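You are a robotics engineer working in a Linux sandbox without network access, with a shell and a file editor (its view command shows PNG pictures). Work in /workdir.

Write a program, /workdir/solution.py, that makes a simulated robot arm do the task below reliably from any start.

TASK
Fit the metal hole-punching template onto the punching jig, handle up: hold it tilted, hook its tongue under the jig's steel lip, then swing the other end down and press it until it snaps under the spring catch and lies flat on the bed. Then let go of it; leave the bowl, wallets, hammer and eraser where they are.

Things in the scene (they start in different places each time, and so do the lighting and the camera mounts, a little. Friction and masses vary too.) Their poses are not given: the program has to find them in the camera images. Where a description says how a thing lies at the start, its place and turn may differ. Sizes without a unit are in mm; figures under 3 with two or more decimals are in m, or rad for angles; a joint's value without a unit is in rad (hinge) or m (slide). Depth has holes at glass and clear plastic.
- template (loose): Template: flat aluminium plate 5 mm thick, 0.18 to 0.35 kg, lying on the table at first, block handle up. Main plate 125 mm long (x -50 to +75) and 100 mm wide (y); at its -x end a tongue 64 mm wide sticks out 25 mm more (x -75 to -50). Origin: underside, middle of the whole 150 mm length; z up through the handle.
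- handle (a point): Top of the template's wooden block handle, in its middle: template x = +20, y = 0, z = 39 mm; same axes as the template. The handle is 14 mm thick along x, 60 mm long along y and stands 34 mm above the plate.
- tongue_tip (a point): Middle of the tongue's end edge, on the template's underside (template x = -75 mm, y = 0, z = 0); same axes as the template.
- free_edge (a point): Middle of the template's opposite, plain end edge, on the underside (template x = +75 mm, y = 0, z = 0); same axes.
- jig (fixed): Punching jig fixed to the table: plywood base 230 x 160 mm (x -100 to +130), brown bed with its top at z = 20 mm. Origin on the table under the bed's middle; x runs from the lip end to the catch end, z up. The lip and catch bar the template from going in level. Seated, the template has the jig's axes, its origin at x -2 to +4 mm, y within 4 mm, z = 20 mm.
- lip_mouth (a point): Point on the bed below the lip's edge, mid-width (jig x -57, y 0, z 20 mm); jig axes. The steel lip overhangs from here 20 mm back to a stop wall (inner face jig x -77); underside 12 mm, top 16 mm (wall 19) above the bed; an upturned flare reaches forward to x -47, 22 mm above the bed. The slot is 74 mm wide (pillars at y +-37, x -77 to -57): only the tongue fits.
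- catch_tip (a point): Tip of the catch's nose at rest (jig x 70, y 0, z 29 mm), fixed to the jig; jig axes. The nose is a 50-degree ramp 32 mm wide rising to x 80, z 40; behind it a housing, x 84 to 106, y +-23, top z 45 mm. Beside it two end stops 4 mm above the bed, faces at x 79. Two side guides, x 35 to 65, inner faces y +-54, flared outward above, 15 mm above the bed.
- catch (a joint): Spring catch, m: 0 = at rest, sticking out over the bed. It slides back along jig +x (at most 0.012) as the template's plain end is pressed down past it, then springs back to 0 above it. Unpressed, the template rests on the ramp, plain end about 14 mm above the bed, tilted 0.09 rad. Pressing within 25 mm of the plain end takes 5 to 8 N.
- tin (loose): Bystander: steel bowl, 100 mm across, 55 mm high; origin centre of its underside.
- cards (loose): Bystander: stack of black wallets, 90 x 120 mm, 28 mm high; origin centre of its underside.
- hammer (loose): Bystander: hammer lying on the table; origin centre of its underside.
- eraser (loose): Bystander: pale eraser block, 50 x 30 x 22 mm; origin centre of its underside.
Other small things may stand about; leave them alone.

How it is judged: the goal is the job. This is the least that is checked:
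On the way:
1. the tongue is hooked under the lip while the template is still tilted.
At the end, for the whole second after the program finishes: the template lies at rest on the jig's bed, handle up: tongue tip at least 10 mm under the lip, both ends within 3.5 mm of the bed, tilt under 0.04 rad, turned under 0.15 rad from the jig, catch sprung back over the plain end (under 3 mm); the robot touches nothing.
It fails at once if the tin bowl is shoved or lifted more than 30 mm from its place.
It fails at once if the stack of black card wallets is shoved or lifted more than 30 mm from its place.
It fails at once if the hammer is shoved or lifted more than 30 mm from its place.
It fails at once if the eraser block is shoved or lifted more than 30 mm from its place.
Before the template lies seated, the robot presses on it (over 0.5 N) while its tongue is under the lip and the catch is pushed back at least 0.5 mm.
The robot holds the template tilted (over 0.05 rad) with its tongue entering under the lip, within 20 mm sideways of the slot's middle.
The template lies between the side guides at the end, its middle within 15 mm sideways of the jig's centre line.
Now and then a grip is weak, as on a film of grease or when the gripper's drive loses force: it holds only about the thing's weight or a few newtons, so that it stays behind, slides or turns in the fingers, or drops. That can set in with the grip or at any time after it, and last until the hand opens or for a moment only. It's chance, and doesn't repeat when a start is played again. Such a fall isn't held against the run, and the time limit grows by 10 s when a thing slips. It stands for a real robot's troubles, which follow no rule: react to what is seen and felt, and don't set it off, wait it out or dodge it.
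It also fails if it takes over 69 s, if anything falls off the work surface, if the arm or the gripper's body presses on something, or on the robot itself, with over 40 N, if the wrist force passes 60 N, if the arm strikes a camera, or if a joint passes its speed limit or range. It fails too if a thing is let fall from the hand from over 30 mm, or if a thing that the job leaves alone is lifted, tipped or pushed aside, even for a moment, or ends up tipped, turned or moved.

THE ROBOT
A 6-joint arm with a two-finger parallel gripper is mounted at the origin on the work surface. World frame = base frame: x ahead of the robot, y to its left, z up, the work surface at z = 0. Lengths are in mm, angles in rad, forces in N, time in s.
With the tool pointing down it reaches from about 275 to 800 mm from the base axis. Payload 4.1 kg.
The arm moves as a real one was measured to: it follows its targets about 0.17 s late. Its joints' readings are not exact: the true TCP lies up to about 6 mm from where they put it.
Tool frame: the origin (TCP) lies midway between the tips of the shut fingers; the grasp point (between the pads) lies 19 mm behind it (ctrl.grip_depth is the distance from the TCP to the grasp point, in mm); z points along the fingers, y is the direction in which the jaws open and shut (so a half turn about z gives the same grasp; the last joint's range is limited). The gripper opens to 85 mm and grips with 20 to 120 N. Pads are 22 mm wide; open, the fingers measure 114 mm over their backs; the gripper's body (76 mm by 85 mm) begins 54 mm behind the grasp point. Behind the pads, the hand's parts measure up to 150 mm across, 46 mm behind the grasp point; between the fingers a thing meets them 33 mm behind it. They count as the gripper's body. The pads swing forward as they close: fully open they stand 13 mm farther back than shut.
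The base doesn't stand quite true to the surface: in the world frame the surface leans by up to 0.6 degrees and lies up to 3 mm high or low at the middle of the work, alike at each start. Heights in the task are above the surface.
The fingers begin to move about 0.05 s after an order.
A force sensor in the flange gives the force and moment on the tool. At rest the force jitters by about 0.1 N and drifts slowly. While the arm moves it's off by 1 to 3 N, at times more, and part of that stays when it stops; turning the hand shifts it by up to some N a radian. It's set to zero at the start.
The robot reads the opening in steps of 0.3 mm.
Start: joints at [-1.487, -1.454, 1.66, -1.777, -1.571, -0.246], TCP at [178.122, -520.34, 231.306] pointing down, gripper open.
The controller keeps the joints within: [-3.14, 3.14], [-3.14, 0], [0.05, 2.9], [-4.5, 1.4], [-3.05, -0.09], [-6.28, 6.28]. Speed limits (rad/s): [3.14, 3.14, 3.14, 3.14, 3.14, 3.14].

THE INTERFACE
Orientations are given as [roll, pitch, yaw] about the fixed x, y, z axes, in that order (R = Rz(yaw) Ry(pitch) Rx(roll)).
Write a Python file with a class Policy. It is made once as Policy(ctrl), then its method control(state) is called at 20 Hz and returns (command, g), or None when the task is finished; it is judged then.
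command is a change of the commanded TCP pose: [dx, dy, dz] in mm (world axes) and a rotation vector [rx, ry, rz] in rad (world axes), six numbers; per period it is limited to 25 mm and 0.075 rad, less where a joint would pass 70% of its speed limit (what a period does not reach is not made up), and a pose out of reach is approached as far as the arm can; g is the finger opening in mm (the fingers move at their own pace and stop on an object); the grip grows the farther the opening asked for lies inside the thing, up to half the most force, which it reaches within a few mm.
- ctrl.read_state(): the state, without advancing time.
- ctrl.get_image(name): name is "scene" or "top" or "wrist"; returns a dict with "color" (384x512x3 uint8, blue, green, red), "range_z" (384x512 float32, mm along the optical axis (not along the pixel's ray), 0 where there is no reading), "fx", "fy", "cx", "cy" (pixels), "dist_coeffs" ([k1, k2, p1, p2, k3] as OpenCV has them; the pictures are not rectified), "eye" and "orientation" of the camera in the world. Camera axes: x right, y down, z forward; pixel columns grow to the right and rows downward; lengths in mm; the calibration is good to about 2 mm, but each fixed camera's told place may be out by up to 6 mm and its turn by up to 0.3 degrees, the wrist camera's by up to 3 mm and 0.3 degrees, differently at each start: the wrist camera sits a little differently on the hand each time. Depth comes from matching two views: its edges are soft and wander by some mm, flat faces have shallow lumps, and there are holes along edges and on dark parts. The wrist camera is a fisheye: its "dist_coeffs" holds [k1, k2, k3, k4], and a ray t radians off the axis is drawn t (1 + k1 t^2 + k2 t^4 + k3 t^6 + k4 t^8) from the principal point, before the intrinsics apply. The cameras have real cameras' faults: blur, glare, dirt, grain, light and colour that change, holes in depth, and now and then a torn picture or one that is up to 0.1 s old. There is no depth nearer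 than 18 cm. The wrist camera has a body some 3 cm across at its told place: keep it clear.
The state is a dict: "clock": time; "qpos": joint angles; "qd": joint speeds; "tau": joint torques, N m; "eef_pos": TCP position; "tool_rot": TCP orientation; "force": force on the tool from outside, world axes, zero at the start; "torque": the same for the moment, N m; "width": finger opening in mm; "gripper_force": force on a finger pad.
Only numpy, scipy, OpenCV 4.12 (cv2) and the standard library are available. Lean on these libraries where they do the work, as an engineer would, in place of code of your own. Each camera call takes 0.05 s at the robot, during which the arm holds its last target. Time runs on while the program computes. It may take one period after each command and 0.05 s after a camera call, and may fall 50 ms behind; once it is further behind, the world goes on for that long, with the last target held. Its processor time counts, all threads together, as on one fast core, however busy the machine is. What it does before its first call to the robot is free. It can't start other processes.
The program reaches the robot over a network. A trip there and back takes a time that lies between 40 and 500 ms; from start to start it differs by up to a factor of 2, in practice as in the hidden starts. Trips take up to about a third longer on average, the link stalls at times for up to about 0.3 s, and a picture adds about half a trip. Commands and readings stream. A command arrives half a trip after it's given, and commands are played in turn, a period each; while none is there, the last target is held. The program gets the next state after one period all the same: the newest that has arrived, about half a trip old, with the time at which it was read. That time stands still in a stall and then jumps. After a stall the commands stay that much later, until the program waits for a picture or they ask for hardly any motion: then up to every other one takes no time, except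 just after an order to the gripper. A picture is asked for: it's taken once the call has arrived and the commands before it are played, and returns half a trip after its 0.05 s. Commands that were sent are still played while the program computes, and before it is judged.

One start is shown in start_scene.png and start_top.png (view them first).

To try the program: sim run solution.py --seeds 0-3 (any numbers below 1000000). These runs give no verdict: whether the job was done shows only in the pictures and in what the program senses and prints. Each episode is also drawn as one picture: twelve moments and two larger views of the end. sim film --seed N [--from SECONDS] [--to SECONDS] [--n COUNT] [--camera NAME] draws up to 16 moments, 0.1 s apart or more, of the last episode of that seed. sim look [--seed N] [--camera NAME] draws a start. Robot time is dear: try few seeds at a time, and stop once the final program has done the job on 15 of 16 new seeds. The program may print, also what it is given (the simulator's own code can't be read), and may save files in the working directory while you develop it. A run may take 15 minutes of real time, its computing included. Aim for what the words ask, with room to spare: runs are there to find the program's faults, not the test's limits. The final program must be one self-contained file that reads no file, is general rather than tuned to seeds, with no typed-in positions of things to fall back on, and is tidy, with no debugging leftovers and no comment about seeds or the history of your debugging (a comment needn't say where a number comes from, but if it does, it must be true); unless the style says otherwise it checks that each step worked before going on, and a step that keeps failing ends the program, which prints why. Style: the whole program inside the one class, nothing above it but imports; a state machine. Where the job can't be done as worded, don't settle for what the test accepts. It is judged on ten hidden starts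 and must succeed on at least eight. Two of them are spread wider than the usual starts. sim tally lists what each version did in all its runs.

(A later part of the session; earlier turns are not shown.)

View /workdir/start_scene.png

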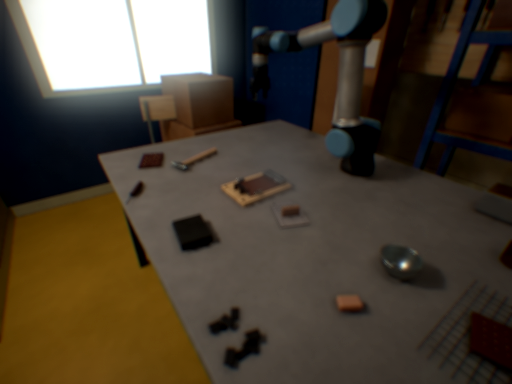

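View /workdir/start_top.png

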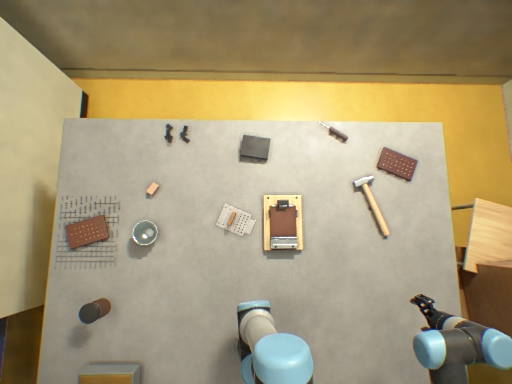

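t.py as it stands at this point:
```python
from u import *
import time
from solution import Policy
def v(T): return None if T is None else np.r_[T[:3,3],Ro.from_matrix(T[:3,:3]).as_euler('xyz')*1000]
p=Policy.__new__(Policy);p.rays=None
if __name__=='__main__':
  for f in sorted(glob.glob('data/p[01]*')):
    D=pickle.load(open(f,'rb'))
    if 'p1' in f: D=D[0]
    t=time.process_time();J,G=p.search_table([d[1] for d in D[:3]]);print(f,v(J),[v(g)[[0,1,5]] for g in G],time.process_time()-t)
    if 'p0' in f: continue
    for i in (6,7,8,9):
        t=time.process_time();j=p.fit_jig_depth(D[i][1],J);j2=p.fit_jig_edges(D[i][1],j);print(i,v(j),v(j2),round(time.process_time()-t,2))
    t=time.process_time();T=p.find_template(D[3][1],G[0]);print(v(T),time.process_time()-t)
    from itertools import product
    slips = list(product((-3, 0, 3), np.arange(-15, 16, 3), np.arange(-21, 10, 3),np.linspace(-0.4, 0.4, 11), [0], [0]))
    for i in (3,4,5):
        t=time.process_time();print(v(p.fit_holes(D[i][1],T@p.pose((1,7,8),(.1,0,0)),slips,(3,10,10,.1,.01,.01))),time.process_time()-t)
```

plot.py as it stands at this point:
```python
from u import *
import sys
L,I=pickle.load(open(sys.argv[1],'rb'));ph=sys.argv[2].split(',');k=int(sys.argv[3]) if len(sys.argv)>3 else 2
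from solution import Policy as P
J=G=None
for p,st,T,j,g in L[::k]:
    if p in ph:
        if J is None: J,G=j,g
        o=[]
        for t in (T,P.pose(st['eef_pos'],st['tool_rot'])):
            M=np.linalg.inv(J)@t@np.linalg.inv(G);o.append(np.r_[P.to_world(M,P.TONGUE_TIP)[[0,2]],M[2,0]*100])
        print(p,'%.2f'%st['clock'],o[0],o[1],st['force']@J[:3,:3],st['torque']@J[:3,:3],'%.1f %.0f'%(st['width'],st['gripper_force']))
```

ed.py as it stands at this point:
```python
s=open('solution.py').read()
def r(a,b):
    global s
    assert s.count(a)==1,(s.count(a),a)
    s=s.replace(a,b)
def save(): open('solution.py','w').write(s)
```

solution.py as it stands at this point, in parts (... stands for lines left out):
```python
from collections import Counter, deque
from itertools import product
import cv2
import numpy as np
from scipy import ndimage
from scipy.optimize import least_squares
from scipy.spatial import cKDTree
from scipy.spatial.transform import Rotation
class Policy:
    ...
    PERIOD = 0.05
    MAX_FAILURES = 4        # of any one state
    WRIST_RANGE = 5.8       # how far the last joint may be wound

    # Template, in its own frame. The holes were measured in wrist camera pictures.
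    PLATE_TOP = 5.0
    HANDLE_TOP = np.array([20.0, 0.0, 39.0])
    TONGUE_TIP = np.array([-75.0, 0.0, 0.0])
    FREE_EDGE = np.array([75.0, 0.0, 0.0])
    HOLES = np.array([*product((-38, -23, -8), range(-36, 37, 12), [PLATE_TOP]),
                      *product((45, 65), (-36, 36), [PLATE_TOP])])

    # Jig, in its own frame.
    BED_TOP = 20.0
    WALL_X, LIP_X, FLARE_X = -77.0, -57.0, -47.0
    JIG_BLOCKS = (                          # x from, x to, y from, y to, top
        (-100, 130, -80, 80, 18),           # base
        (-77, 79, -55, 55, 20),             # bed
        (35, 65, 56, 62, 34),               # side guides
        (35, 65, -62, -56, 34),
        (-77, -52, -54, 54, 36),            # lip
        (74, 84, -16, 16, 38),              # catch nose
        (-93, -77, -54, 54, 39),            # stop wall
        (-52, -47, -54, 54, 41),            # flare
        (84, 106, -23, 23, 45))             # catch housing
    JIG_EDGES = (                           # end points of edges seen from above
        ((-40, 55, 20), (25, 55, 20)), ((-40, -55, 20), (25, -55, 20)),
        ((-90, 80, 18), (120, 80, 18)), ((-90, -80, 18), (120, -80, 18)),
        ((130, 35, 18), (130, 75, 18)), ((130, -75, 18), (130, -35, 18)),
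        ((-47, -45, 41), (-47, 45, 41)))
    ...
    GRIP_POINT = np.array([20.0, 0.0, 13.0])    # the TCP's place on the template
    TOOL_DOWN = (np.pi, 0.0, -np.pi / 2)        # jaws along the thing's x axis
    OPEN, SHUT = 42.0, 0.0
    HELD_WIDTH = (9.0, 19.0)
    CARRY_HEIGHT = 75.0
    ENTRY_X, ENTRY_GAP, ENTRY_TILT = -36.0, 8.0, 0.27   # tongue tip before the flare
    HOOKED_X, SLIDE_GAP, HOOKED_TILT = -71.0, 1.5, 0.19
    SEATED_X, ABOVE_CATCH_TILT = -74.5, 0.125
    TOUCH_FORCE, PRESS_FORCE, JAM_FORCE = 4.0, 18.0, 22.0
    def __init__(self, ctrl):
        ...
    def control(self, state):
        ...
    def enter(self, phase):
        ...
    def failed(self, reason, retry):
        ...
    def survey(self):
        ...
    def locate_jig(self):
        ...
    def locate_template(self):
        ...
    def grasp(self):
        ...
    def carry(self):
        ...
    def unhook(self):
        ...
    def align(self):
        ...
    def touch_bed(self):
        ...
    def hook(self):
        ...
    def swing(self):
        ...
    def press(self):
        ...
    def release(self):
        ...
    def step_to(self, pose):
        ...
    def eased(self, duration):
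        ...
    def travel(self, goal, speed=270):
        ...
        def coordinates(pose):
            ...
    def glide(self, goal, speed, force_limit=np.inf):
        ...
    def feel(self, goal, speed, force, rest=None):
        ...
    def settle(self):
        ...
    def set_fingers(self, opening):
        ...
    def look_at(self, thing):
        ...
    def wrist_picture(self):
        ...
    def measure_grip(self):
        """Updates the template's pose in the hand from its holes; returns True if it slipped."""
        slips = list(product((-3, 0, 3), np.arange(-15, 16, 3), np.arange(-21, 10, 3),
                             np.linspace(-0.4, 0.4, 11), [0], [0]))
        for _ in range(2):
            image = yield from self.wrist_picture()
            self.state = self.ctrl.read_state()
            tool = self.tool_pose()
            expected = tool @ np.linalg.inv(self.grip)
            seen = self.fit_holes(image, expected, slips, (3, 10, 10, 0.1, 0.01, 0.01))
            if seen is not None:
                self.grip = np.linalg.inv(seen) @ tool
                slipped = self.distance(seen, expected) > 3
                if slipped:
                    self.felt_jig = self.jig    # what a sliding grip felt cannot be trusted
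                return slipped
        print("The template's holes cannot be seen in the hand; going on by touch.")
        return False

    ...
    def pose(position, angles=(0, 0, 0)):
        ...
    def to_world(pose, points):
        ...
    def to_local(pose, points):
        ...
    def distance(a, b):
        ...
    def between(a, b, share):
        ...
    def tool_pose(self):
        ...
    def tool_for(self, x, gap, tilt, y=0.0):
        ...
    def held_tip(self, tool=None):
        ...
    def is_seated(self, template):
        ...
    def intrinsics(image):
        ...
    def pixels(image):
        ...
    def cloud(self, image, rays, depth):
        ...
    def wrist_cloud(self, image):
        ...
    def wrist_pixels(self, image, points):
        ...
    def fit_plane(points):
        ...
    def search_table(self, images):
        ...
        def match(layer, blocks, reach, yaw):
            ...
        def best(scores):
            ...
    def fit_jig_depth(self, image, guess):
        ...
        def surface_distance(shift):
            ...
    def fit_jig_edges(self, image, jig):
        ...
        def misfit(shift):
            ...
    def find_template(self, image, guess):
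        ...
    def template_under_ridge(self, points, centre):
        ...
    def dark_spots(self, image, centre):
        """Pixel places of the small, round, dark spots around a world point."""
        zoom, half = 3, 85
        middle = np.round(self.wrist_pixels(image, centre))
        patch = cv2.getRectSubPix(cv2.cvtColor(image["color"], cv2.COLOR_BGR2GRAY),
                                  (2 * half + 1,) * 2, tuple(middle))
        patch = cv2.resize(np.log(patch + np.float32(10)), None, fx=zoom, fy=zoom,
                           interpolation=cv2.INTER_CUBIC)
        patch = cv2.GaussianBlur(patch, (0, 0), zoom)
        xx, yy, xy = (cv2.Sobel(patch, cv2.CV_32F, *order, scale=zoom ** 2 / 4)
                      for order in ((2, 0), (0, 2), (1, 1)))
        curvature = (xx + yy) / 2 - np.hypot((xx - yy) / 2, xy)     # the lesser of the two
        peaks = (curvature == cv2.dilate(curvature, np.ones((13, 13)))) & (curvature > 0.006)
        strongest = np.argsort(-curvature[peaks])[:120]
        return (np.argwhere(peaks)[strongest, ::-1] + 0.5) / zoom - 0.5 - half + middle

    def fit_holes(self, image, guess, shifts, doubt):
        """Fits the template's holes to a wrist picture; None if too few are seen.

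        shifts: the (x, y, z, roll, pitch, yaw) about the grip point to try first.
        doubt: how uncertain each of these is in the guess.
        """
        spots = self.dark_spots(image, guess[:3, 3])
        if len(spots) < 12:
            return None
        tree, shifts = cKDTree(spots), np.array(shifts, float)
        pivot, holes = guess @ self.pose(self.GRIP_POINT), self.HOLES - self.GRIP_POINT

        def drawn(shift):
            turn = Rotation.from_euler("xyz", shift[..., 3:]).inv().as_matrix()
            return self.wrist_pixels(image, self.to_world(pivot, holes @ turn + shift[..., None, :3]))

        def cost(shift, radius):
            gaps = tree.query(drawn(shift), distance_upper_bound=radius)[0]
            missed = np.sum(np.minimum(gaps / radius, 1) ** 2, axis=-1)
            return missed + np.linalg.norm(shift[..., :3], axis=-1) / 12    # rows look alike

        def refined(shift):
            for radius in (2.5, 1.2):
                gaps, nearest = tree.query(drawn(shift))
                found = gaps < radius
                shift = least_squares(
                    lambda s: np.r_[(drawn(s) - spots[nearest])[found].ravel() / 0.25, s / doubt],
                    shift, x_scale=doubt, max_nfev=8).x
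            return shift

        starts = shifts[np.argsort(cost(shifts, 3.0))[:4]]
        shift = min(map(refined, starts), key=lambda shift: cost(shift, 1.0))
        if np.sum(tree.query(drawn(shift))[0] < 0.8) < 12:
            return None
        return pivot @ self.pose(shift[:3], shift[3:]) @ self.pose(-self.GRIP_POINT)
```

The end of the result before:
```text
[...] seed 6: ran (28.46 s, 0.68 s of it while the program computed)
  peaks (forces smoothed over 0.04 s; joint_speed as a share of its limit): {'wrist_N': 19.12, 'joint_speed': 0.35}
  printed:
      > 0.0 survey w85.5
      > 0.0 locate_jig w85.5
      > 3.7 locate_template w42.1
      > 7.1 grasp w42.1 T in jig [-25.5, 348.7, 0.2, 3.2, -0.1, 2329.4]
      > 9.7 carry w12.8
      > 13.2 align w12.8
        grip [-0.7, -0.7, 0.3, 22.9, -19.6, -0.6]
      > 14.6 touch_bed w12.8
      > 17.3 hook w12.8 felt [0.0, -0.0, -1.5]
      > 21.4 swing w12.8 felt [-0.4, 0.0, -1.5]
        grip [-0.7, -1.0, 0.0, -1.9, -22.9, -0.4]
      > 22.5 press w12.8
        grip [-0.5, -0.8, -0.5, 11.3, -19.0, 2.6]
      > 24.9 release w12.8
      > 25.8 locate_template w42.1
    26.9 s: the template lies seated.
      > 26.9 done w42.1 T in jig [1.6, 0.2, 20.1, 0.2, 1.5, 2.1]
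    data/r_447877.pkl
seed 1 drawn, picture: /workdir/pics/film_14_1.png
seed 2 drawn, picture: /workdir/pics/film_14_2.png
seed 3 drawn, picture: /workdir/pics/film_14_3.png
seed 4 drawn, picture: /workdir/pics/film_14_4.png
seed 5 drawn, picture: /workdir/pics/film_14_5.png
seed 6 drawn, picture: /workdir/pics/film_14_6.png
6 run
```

```bash
cd /workdir; cat > h.py <<'E'
from t import *
from itertools import product
import sys
slips = list(product((-3, 0, 3), np.arange(-15, 16, 3), np.arange(-21, 10, 3),np.linspace(-0.4, 0.4, 11), [0], [0]))
R=[]
for f in sorted(glob.glob('data/r_*')):
    L,I=pickle.load(open(f,'rb'))
    for ph,im,st,J,T,G in I:
        if ph=='press':
            tool=p.pose(st['eef_pos'],st['tool_rot']);E=tool@np.linalg.inv(p.pose(p.GRIP_POINT,p.TOOL_DOWN))
            F=p.find_template(I[-1][1],I[-1][4])
            S=p.fit_holes(im,E,slips,eval(sys.argv[1]))
            print(f,'true',v(np.linalg.inv(E)@F),'err',v(np.linalg.inv(F)@S))
            c=cv2.resize(im['color'][165:245,215:335],None,fx=5,fy=5,interpolation=cv2.INTER_CUBIC)
            q=lambda a:tuple(((a-(215,165)+.5)*5-.5).round().astype(int))
            for a in p.dark_spots(im,E[:3,3]):cv2.circle(c,q(a),6,(0,255,0))
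            for a in p.wrist_pixels(im,p.to_world(S,p.HOLES)):cv2.circle(c,q(a),1,(0,0,255),-1)
            R.append(c)
R=R[:9]
while len(R)%3:R.append(R[0]*0)
cv2.imwrite('m.png',np.vstack([np.hstack(R[i:i+3]) for i in range(0,len(R),3)]))
E
python3 h.py "(3,10,10,.1,.01,.01)"; python3 plot.py data/r_411811.pkl press 3;python3 plot.py data/r_420995.pkl carry 2 | head -12
```

View /workdir/m.png

```text
data/r_409259.pkl true [  2.04  -0.32  -0.27 -10.35   4.62   0.7 ] err [ 0.04 -0.71  1.44 17.03 -9.63 -1.71]
data/r_411811.pkl true [ 0.1   0.69  4.96 37.67  0.63  4.37] err [-0.35 -0.59 -0.03  8.37  6.92  3.6 ]
data/r_420549.pkl true [-0.98  0.22 -0.24  4.44  3.4  -0.46] err [ 0.39 -0.35 -1.43 -8.13  0.71  1.55]
data/r_420995.pkl true [ -0.73   0.64  -1.44  17.23 -12.57  -4.75] err [ 0.11 -0.35 -0.33  3.28 15.01  6.69]
data/r_427583.pkl true [ -0.42  -0.81 -15.15 -17.73 185.16  -4.71] err [  -3.09   -0.23   14.38   12.22 -184.1     3.29]
data/r_427583.pkl true [-0.69 -0.12 -0.13 -2.4   2.85  1.  ] err [ -0.06  -0.68  -0.46 -15.17  -0.9   -2.62]
data/r_434626.pkl true [ -0.53  -0.37  -0.43 -24.53  20.35  -3.36] err [ 0.07 -0.89  1.66  3.47 -6.08 -1.24]
data/r_447877.pkl true [ -0.44  -0.22  -0.6    0.18 -16.36   1.6 ] err [-0.15 -0.63 -0.44 -9.61 10.57  4.06]
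press 19.73 [-74.19  21.37  11.69] [-74.31  21.17  15.05] [-1.47  1.95 -2.86] [ 0.15  0.36 -0.  ] 13.1 49
press 19.88 [-74.25  21.31  10.53] [-74.29  21.2   13.16] [-1.3   2.64 -2.5 ] [0.18 0.31 0.01] 13.1 49
press 20.02 [-74.29  21.25   9.36] [-74.36  21.2   12.01] [-0.66  2.69 -3.17] [ 0.19  0.26 -0.02] 13.1 49
press 20.17 [-74.32  21.2    8.19] [-74.4   21.17  10.85] [-0.74  3.01 -1.75] [ 0.2   0.26 -0.01] 13.1 49
press 20.33 [-74.33  21.15   7.03] [-74.43  21.13   9.56] [-0.54  2.64 -1.65] [ 0.21  0.21 -0.  ] 13.1 49
press 20.48 [-74.33  21.11   5.86] [-74.51  21.17   8.39] [-4.46  2.92  3.11] [ 0.18  0.97 -0.03] 13.1 50
press 20.63 [-74.32  21.06   4.69] [-74.53  21.17   7.23] [-5.69  2.28  3.26] [ 0.16  1.05 -0.03] 13.1 50
press 20.77 [-74.3   21.02   3.51] [-74.53  21.16   6.16] [-5.98  2.31  3.42] [ 0.12  1.12 -0.02] 13.1 50
press 20.93 [-74.26  20.98   2.34] [-74.83  20.96   4.85] [-6.48  2.27 -2.39] [ 0.15  1.44 -0.07] 13.1 49
press 21.08 [-74.21  20.94   1.17] [-75.    20.73   3.63] [-7.13  2.53 -1.01] [ 0.17  1.49 -0.06] 13.1 49
press 21.23 [-74.15  20.91  -0.  ] [-74.94  20.7    2.46] [-5.32  1.89 -2.38] [ 0.09  1.51 -0.09] 13.1 49
press 21.37 [-74.15  20.46  -0.  ] [-74.32  20.99   1.59] [-2.17  3.03  2.57] [ 0.16  0.74 -0.02] 13.1 49
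press 21.52 [-74.15  20.01  -0.  ] [-74.05  21.08   0.52] [-2.59  3.03  5.68] [ 0.13  0.63 -0.02] 13.1 50
press 21.68 [-74.15  19.56  -0.  ] [-73.95  20.8    0.15] [-2.77  3.54  6.71] [ 0.14  0.51 -0.04] 13.1 51
press 21.82 [-74.15  19.11  -0.  ] [-73.93  20.42   0.1 ] [-2.26  3.07  6.55] [ 0.15  0.44 -0.02] 13.1 52
press 21.98 [-74.15  18.66  -0.  ] [-73.93  19.98   0.08] [-2.32  2.99  6.8 ] [ 0.14  0.45 -0.03] 13.1 53
press 22.12 [-74.15  18.21  -0.  ] [-73.94  19.53   0.08] [-2.03  3.07  6.34] [ 0.14  0.46 -0.02] 13.1 54
press 22.27 [-74.15  17.76  -0.  ] [-73.94  19.08   0.08] [-2.25  3.4   6.22] [ 0.15  0.48 -0.04] 13.1 55
press 22.43 [-74.15  17.31  -0.  ] [-73.94  18.64   0.08] [-2.16  3.37  6.4 ] [ 0.14  0.46 -0.04] 13.1 56
press 22.58 [-74.15  16.86  -0.  ] [-73.94  18.14   0.08] [-1.78  2.88  5.94] [ 0.13  0.39 -0.04] 13.4 50
press 22.73 [-74.15  16.41  -0.  ] [-73.94  17.71   0.07] [-1.72  3.12  5.77] [ 0.13  0.38 -0.03] 13.4 50
press 22.88 [-74.15  15.96  -0.  ] [-73.94  17.26   0.07] [-1.46  2.68  5.42] [ 0.15  0.38 -0.02] 13.4 50
press 23.02 [-74.15  15.51  -0.  ] [-73.94  16.84   0.08] [-1.74  3.04  5.78] [ 0.12  0.38 -0.02] 13.4 50
press 23.17 [-74.15  15.06  -0.  ] [-73.94  16.38   0.07] [-1.94  2.75  5.71] [ 0.12  0.39 -0.02] 13.4 50
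press 23.32 [-74.15  14.91  -0.  ] [-73.94  15.94   0.08] [-1.78  2.59  6.22] [ 0.12  0.4  -0.03] 13.4 50
carry 10.52 [43.12  0.56  0.69] [43.16 -0.03  0.7 ] [ 5.52 -3.3   0.75] [-0.19 -0.36  0.09] 13.7 7
carry 10.61 [43.13  5.52  0.69] [43.16 -0.03  0.7 ] [ 5.48 -3.42  0.57] [-0.17 -0.39  0.08] 13.7 7
carry 10.72 [43.16 14.78  0.69] [43.12  0.04  0.69] [ 5.94 -3.87 -0.42] [-0.28 -0.42  0.1 ] 13.7 7
carry 10.81 [43.2  27.07  0.69] [43.    1.34  0.68] [ 5.43 -3.08 -0.81] [-0.26 -0.33  0.09] 13.7 6
carry 10.92 [43.25 40.75  0.69] [42.98  6.61  0.66] [ 4.61 -3.29 -0.62] [-0.21 -0.32  0.07] 13.7 5
carry 11.02 [43.3  53.96  0.69] [43.07 15.36  0.65] [ 4.57 -3.03 -0.62] [-0.06 -0.29  0.07] 13.7 5
carry 11.12 [43.33 64.93  0.69] [43.19 26.9   0.66] [ 5.42 -2.87 -1.11] [-0.03 -0.27  0.07] 13.4 6
carry 15.81 [43.54  1.21  0.49] [43.67  0.74  0.52] [ 4.62 -3.27  2.57] [-0.2  -0.28  0.08] 12.8 61
carry 15.91 [43.56  6.14  0.49] [43.67  0.74  0.52] [ 4.76 -3.11  2.19] [-0.19 -0.27  0.07] 12.8 61
carry 16.01 [43.59 15.34  0.49] [43.65  0.79  0.51] [ 5.47 -3.62 -0.48] [-0.3  -0.44  0.08] 12.8 61
carry 16.11 [43.63 27.56  0.49] [43.28  1.84  0.44] [ 4.51 -2.86 -3.56] [-0.21 -0.28  0.08] 12.8 60
carry 16.21 [43.67 41.15  0.49] [43.24  6.46  0.43] [ 5.44 -3.29 -3.76] [-0.21 -0.34  0.11] 12.8 60
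```

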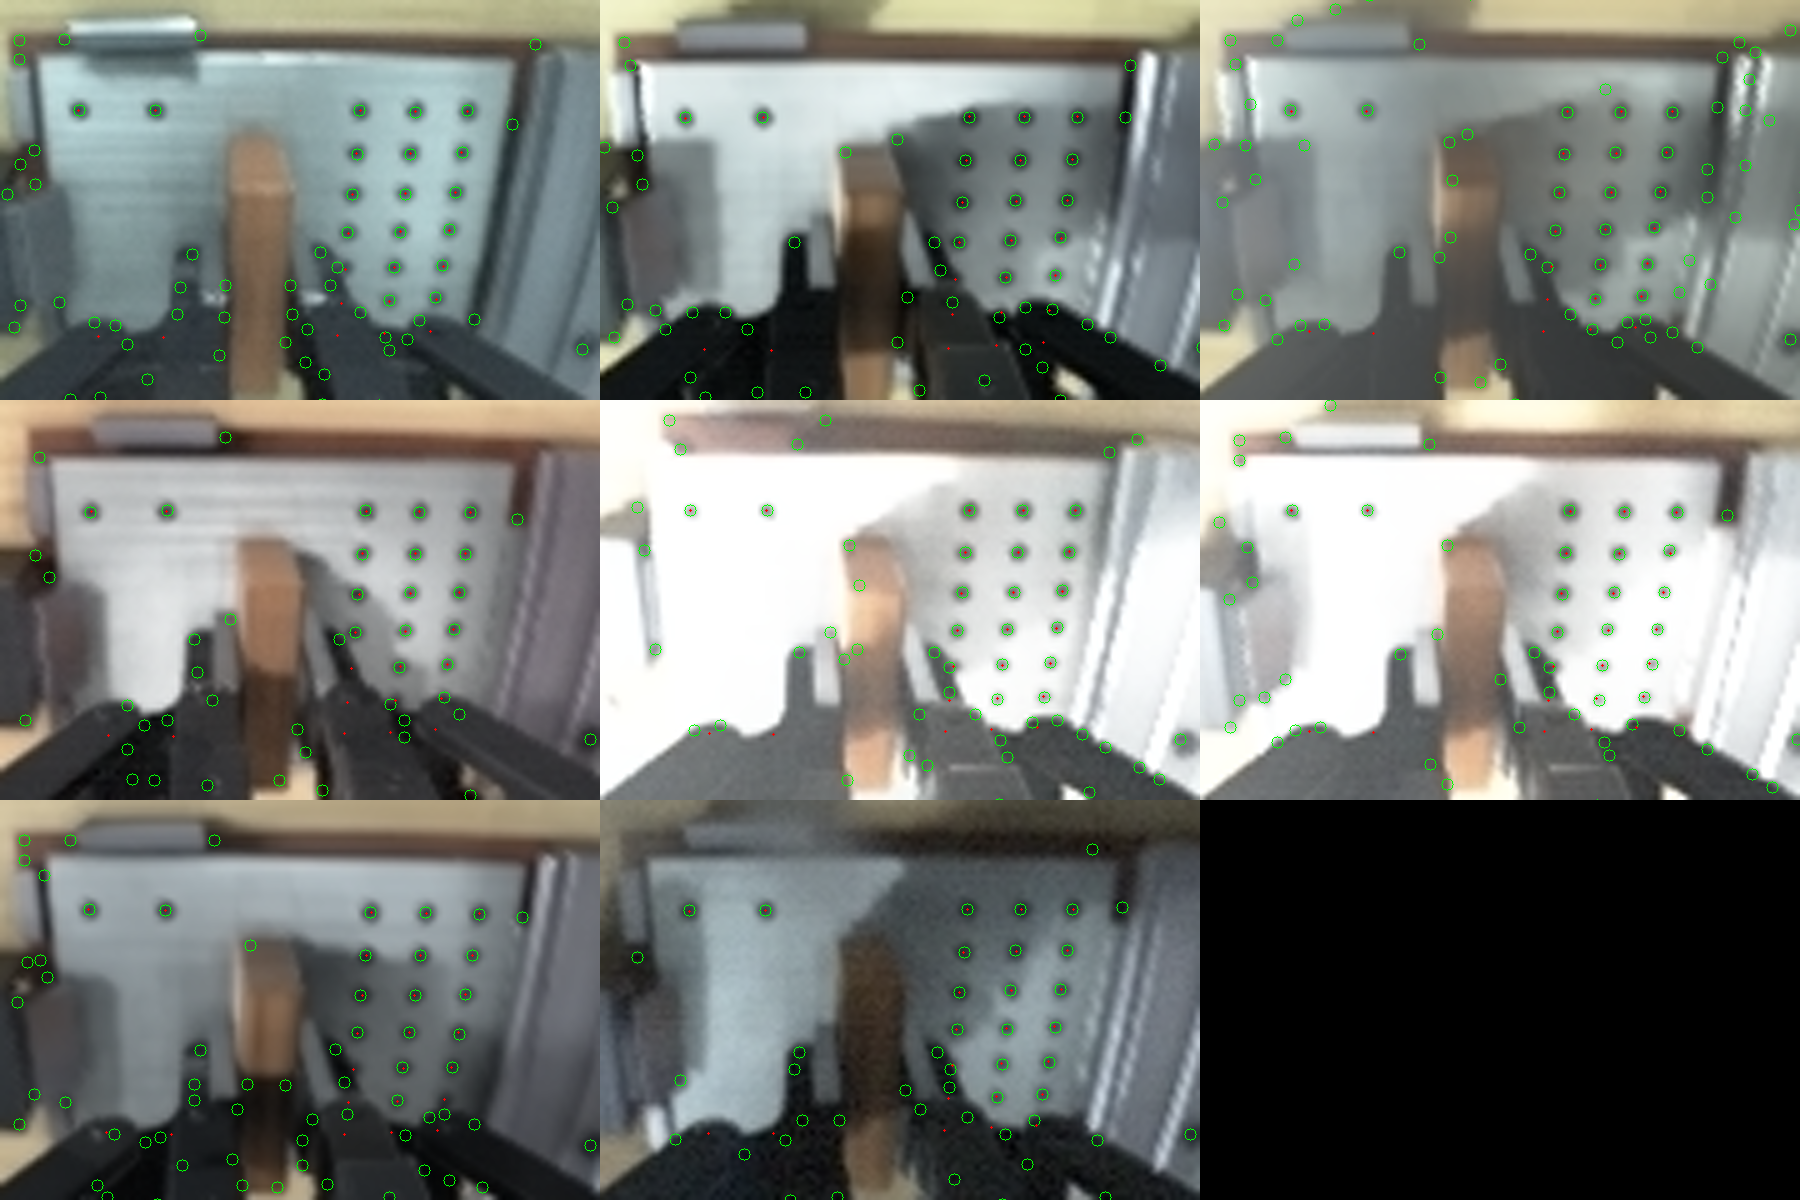

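```bash
cd /workdir; python3 - <<'E'
import ed
from ed import r
r("""        strongest = np.argsort""","""        ring = cv2.circle(np.zeros((21, 21), np.uint8), (10, 10), 10, 1)
        ring_mean = cv2.filter2D(patch, -1, ring / ring.sum())
        peaks &= cv2.erode(patch, ring) - patch > 0.4 * np.abs(ring_mean - patch)  # brighter all round
        strongest = np.argsort""")
r("""            expected = tool @ np.linalg.inv(self.grip)
            seen = self.fit_holes(image, expected, slips, (3, 10, 10, 0.1, 0.01, 0.01))
            if seen is not None:
                self.grip = np.linalg.inv(seen) @ tool
                slipped = self.distance(seen, expected) > 3
""","""            intended = tool @ np.linalg.inv(self.pose(self.GRIP_POINT, self.TOOL_DOWN))
            seen = self.fit_holes(image, intended, slips, (3, 10, 10, 0.05, 0.003, 0.01))
            if seen is not None:
                slipped = self.distance(seen @ self.grip, tool) > 3
                self.grip = np.linalg.inv(seen) @ tool
""")
r("len(spots) < 12","len(spots) < self.MIN_HOLES");r("< 0.8) < 12","< 0.8) < self.MIN_HOLES")
r("[PLATE_TOP])])\n","[PLATE_TOP])])\n    MIN_HOLES = 10\n")
ed.save()
E
python3 h.py "(3,10,10,.05,.003,.01)"; python3 t.py | grep -v '^[6-9d]'
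```

```text
data/r_409259.pkl true [  2.06  -0.29  -0.31 -10.51   4.43   0.67] err [ 0.   -0.8   1.2   3.62 -4.48 -0.98]
data/r_411811.pkl true [ 0.12  0.73  4.98 37.75  0.8   5.64] err [-0.26 -0.68  0.02  4.88 -0.2  -1.38]
data/r_420549.pkl true [-1.    0.24 -0.24  4.5   3.4  -0.06] err [  0.43  -0.39  -1.53 -12.92  -3.11  -1.19]
data/r_420995.pkl true [ -0.8    0.69  -1.42  17.39 -12.37  -4.06] err [ 0.29 -0.46 -0.38 -2.16 12.51  3.43]
data/r_427583.pkl true [ -0.41  -0.78 -15.15 -17.76 185.22  -4.93] err [  -3.19   -0.21   14.18   10.78 -185.25    4.64]
data/r_427583.pkl true [-0.68 -0.09 -0.12 -2.39  2.92  0.79] err [-0.22 -0.58 -0.39 -1.54 -2.18 -0.24]
data/r_434626.pkl true [ -0.52  -0.41  -0.47 -24.72  20.4   -4.65] err [  0.14  -0.85   2.08  12.54 -19.14  -4.12]
data/r_447877.pkl true [ -0.48  -0.2   -0.61   0.18 -16.48   1.63] err [-0.13 -0.54 -0.24  7.52 16.14  4.96]
[476.27 283.59   7.99   1.91  -1.33 878.92] 0.1299270099999994
[475.95 283.48   6.54  15.64  -0.01 878.02] 0.09561658000000062
[476.42 283.64   6.97  -0.53  -1.02 881.01] 0.06640516999999946
[480.32 282.02   6.65   5.67  -5.89 879.55] 0.06688080999999979
[ 549.28  124.9     7.59   -1.21   -5.68 1490.38] 0.10828280000000046
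[ 549.29  124.9     7.58   -5.09   -2.78 1490.82] 0.09950886000000025
[ 549.66  124.73    7.62    5.02   -7.26 1490.77] 0.06228139999999982
[ 552.25  125.01    7.54   -7.01   -1.48 1492.06] 0.06345171999999977
[  570.06   196.66     7.38    -1.47    -2.26 -1825.23] 0.12216561000000059
[  570.11   196.58     8.02     6.33    -1.91 -1825.51] 0.09526310000000038
[  570.42   196.97     7.45     5.98    -0.47 -1824.61] 0.06622969999999917
[  570.93   194.88     7.32     7.36     2.78 -1823.62] 0.06446338000000118
```

```bash
cd /workdir; cat > h2.py <<'E'
from t import *
from itertools import product
import sys
slips = list(product((-3, 0, 3), np.arange(-15, 16, 3), np.arange(-21, 10, 3),np.linspace(-0.4, 0.4, 11), [0], [0]))
for f in sorted(glob.glob('data/r_*')):
    L,I=pickle.load(open(f,'rb'))
    for ph,im,st,J,T,G in I:
        if ph in('align','swing','press'):
            tool=p.pose(st['eef_pos'],st['tool_rot']);E=tool@np.linalg.inv(p.pose(p.GRIP_POINT,p.TOOL_DOWN))
            print(f,ph,*[v(np.linalg.inv(E)@p.fit_holes(im,E,slips,(3,10,10,.05,d,.01))) for d in (.003,.1)])
E
python3 h2.py; python3 plot.py data/r_447877.pkl press 2 | tail -14;python3 plot.py data/r_434626.pkl press 2 | tail -14
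```

```text
data/r_409259.pkl align [ 2.17 -0.86  0.52 -4.5  -0.04  1.11] [ 2.17 -0.86  0.53 -4.21 -0.81  0.93]
data/r_409259.pkl swing [ 2.15 -0.79  0.64 -2.36 -0.05  2.18] [ 2.15 -0.79  0.66 -2.03 -1.17  1.9 ]
data/r_409259.pkl press [ 2.07 -1.08  0.9  -6.89 -0.06 -0.27] [ 2.07 -1.08  0.92 -6.52 -1.09 -0.51]
data/r_411811.pkl align [-0.01 -0.69  0.14 13.03 -0.25  4.52] [ 0.01 -0.7   0.24 14.53 -5.05  3.36]
data/r_411811.pkl swing [ 0.04 -0.3  -0.34 16.89 -0.18  3.96] [ 0.09 -0.29 -0.21 21.26 -8.78  1.97]
data/r_411811.pkl press [-0.13  0.05  4.97 42.63  0.65  4.25] [-0.2   0.07  4.63 35.65 14.85  7.89]
data/r_420549.pkl align [-0.45 -0.15 -1.62 -1.84  0.39 -0.62] [-0.49 -0.13 -1.82 -4.7   9.31  1.55]
data/r_420549.pkl swing [-0.45 -0.27 -1.75 -4.22 -0.28  0.54] [-0.39 -0.28 -1.61 -1.42 -9.74 -1.8 ]
data/r_420549.pkl press [-0.58 -0.14 -1.77 -8.43  0.3  -1.27] [ -0.62  -0.13  -1.92 -11.01   6.94   0.34]
data/r_420995.pkl align [-0.56 -0.22 -0.83  0.63  0.51 -3.34] [-0.63 -0.2  -1.12 -4.69 12.05 -0.63]
data/r_420995.pkl swing [-0.7  -0.08 -1.54 -5.99  0.26 -3.5 ] [-0.74 -0.07 -1.69 -8.54  6.01 -2.16]
data/r_420995.pkl press [-0.51  0.24 -1.81 15.19  0.08 -0.41] [-0.52  0.25 -1.86 14.32  1.94  0.04]
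data/r_427583.pkl align [-0.87 -0.61 -0.5  -0.74 -0.19  1.39] [-0.85 -0.62 -0.42  0.57 -3.93  0.53]
data/r_427583.pkl press [-0.94 -0.73 -0.62 -5.82  0.08  2.9 ] [-0.95 -0.73 -0.66 -6.4   1.7   3.27]
data/r_427583.pkl press [-0.9  -0.67 -0.51 -3.94  0.74  0.56] [ -0.99  -0.64  -0.87 -10.18  15.77   4.13]
data/r_434626.pkl align [ -0.09  -0.65   0.71 -11.56   0.34  -0.05] [ -0.13  -0.64   0.51 -15.16   8.32   1.84]
data/r_434626.pkl swing [ -0.08  -0.56   0.48 -10.01  -0.15  -0.18] [-0.04 -0.56  0.57 -8.22 -5.37 -1.48]
data/r_434626.pkl press [ -0.34  -1.21   1.63 -12.27   1.17  -8.3 ] [ -0.5   -1.18   0.97 -23.86  30.13  -1.13]
data/r_447877.pkl align [-0.71 -0.84 -0.33  0.26  0.12 -0.25] [-0.72 -0.84 -0.39 -0.8   2.62  0.35]
data/r_447877.pkl swing [-0.82 -0.81 -0.39  3.14 -0.55  4.85] [ -0.76  -0.85  -0.1    7.78 -12.11   2.06]
data/r_447877.pkl press [-0.6  -0.75 -0.85  7.62 -0.35  6.59] [-0.56 -0.76 -0.64 11.29 -8.32  4.7 ]
press 23.35 [-75.13  19.72   5.86] [-75.34  19.85   7.94] [-4.02 -1.63  3.46] [-0.03  1.05  0.03] 12.8 61
press 23.45 [-75.12  19.69   5.08] [-75.36  19.83   7.16] [-3.85 -1.24  3.71] [-0.01  1.07  0.01] 12.8 61
press 23.55 [-75.11  19.66   4.3 ] [-75.73  19.54   6.26] [-4.06 -1.12 -1.95] [-0.06  1.41 -0.  ] 12.8 60
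press 23.65 [-75.1   19.64   3.51] [-75.8   19.38   5.45] [-3.3  -1.29 -1.38] [-0.02  1.36 -0.  ] 12.8 60
press 23.74 [-75.07  19.61   2.73] [-75.8   19.35   4.74] [-4.01 -0.95 -1.97] [-0.03  1.35  0.  ] 12.8 60
press 23.84 [-75.04  19.58   1.95] [-75.95  19.2    3.9 ] [-3.54  0.06 -6.84] [-0.05  1.48 -0.02] 12.8 60
press 23.95 [-75.01  19.56   1.17] [-75.99  19.     3.03] [ 1.54 -1.02 -6.87] [-0.01  0.08  0.  ] 12.8 60
press 24.05 [-74.97  19.53   0.39] [-75.33  19.28   2.44] [ 1.91 -1.39 -2.49] [-0.02 -0.09  0.01] 12.8 60
press 24.15 [-74.94  19.38  -0.  ] [-75.22  19.35   1.69] [ 1.17 -1.25 -2.64] [-0.03 -0.09  0.01] 12.8 60
press 24.25 [-74.94  19.08  -0.  ] [-74.86  19.63   1.01] [-0.4  -1.12  5.53] [-0.   -0.08  0.03] 12.8 62
press 24.35 [-74.94  18.79  -0.  ] [-74.4   20.01   0.56] [-0.59 -0.45 10.66] [ 0.08 -0.08  0.  ] 12.8 62
press 24.45 [-74.94  18.5   -0.  ] [-74.17  20.08   0.39] [-1.83 -1.09 13.64] [ 0.11 -0.02  0.04] 12.8 63
press 24.55 [-74.02  20.01   0.36] [-74.02  20.01   0.36] [-2.31 -0.74 16.27] [0.16 0.02 0.04] 12.8 63
press 24.64 [-74.02  20.01   0.36] [-73.89  19.93   0.38] [-2.63 -0.46 19.21] [0.24 0.13 0.03] 12.8 64
press 26.68 [-75.    21.71   0.78] [-75.63  21.69   3.05] [-3.94 -0.33  0.39] [-0.1   1.57  0.08] 12.8 61
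press 26.77 [-74.96  21.68  -0.  ] [-75.61  21.64   2.32] [-4.35 -1.04  1.03] [-0.15  1.63  0.05] 12.8 61
press 26.87 [-74.96  21.39  -0.  ] [-75.58  21.62   1.54] [-4.46 -1.13  1.61] [-0.15  1.67  0.06] 12.8 61
press 26.98 [-74.96  21.1   -0.  ] [-75.56  21.6    0.69] [-2.57 -0.83 -5.12] [-0.14  1.46  0.07] 12.8 60
press 27.07 [-74.96  20.8   -0.  ] [-75.75  21.24   0.08] [-4.26 -0.29 -0.72] [-0.2   1.83  0.06] 12.8 61
press 27.17 [-74.96  20.51  -0.  ] [-75.69  21.11  -0.1 ] [-4.1  -0.58  0.57] [-0.29  1.93  0.04] 12.8 61
press 27.27 [-74.96  20.22  -0.  ] [-75.35  21.    -0.08] [-2.36 -0.88  2.52] [-0.46  1.39 -0.05] 12.8 61
press 27.36 [-74.96  19.93  -0.  ] [-75.22  20.91  -0.06] [-2.14 -1.28  3.94] [-0.53  1.43 -0.05] 12.8 62
press 27.48 [-74.96  19.63  -0.  ] [-75.05  20.77  -0.01] [-2.63 -1.04  6.6 ] [-0.6   1.47 -0.06] 12.8 62
press 27.56 [-74.96  19.34  -0.  ] [-74.94  20.66   0.03] [-2.59 -1.01  7.84] [-0.67  1.55 -0.06] 12.8 62
press 27.68 [-74.96  19.05  -0.  ] [-74.8   20.49   0.07] [-2.88 -1.42 10.29] [-0.72  1.65 -0.06] 12.8 63
press 27.77 [-74.96  18.76  -0.  ] [-74.73  20.3    0.1 ] [-2.8  -1.68 11.9 ] [-0.76  1.78 -0.07] 12.8 63
press 27.88 [-74.96  18.46  -0.  ] [-74.65  20.11   0.13] [-2.62 -2.09 13.24] [-0.8   1.83 -0.06] 12.8 63
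press 27.97 [-74.62  20.04   0.14] [-74.57  19.94   0.16] [-0.57 -0.01 10.28] [-0.    1.19 -0.17] 12.8 63
```

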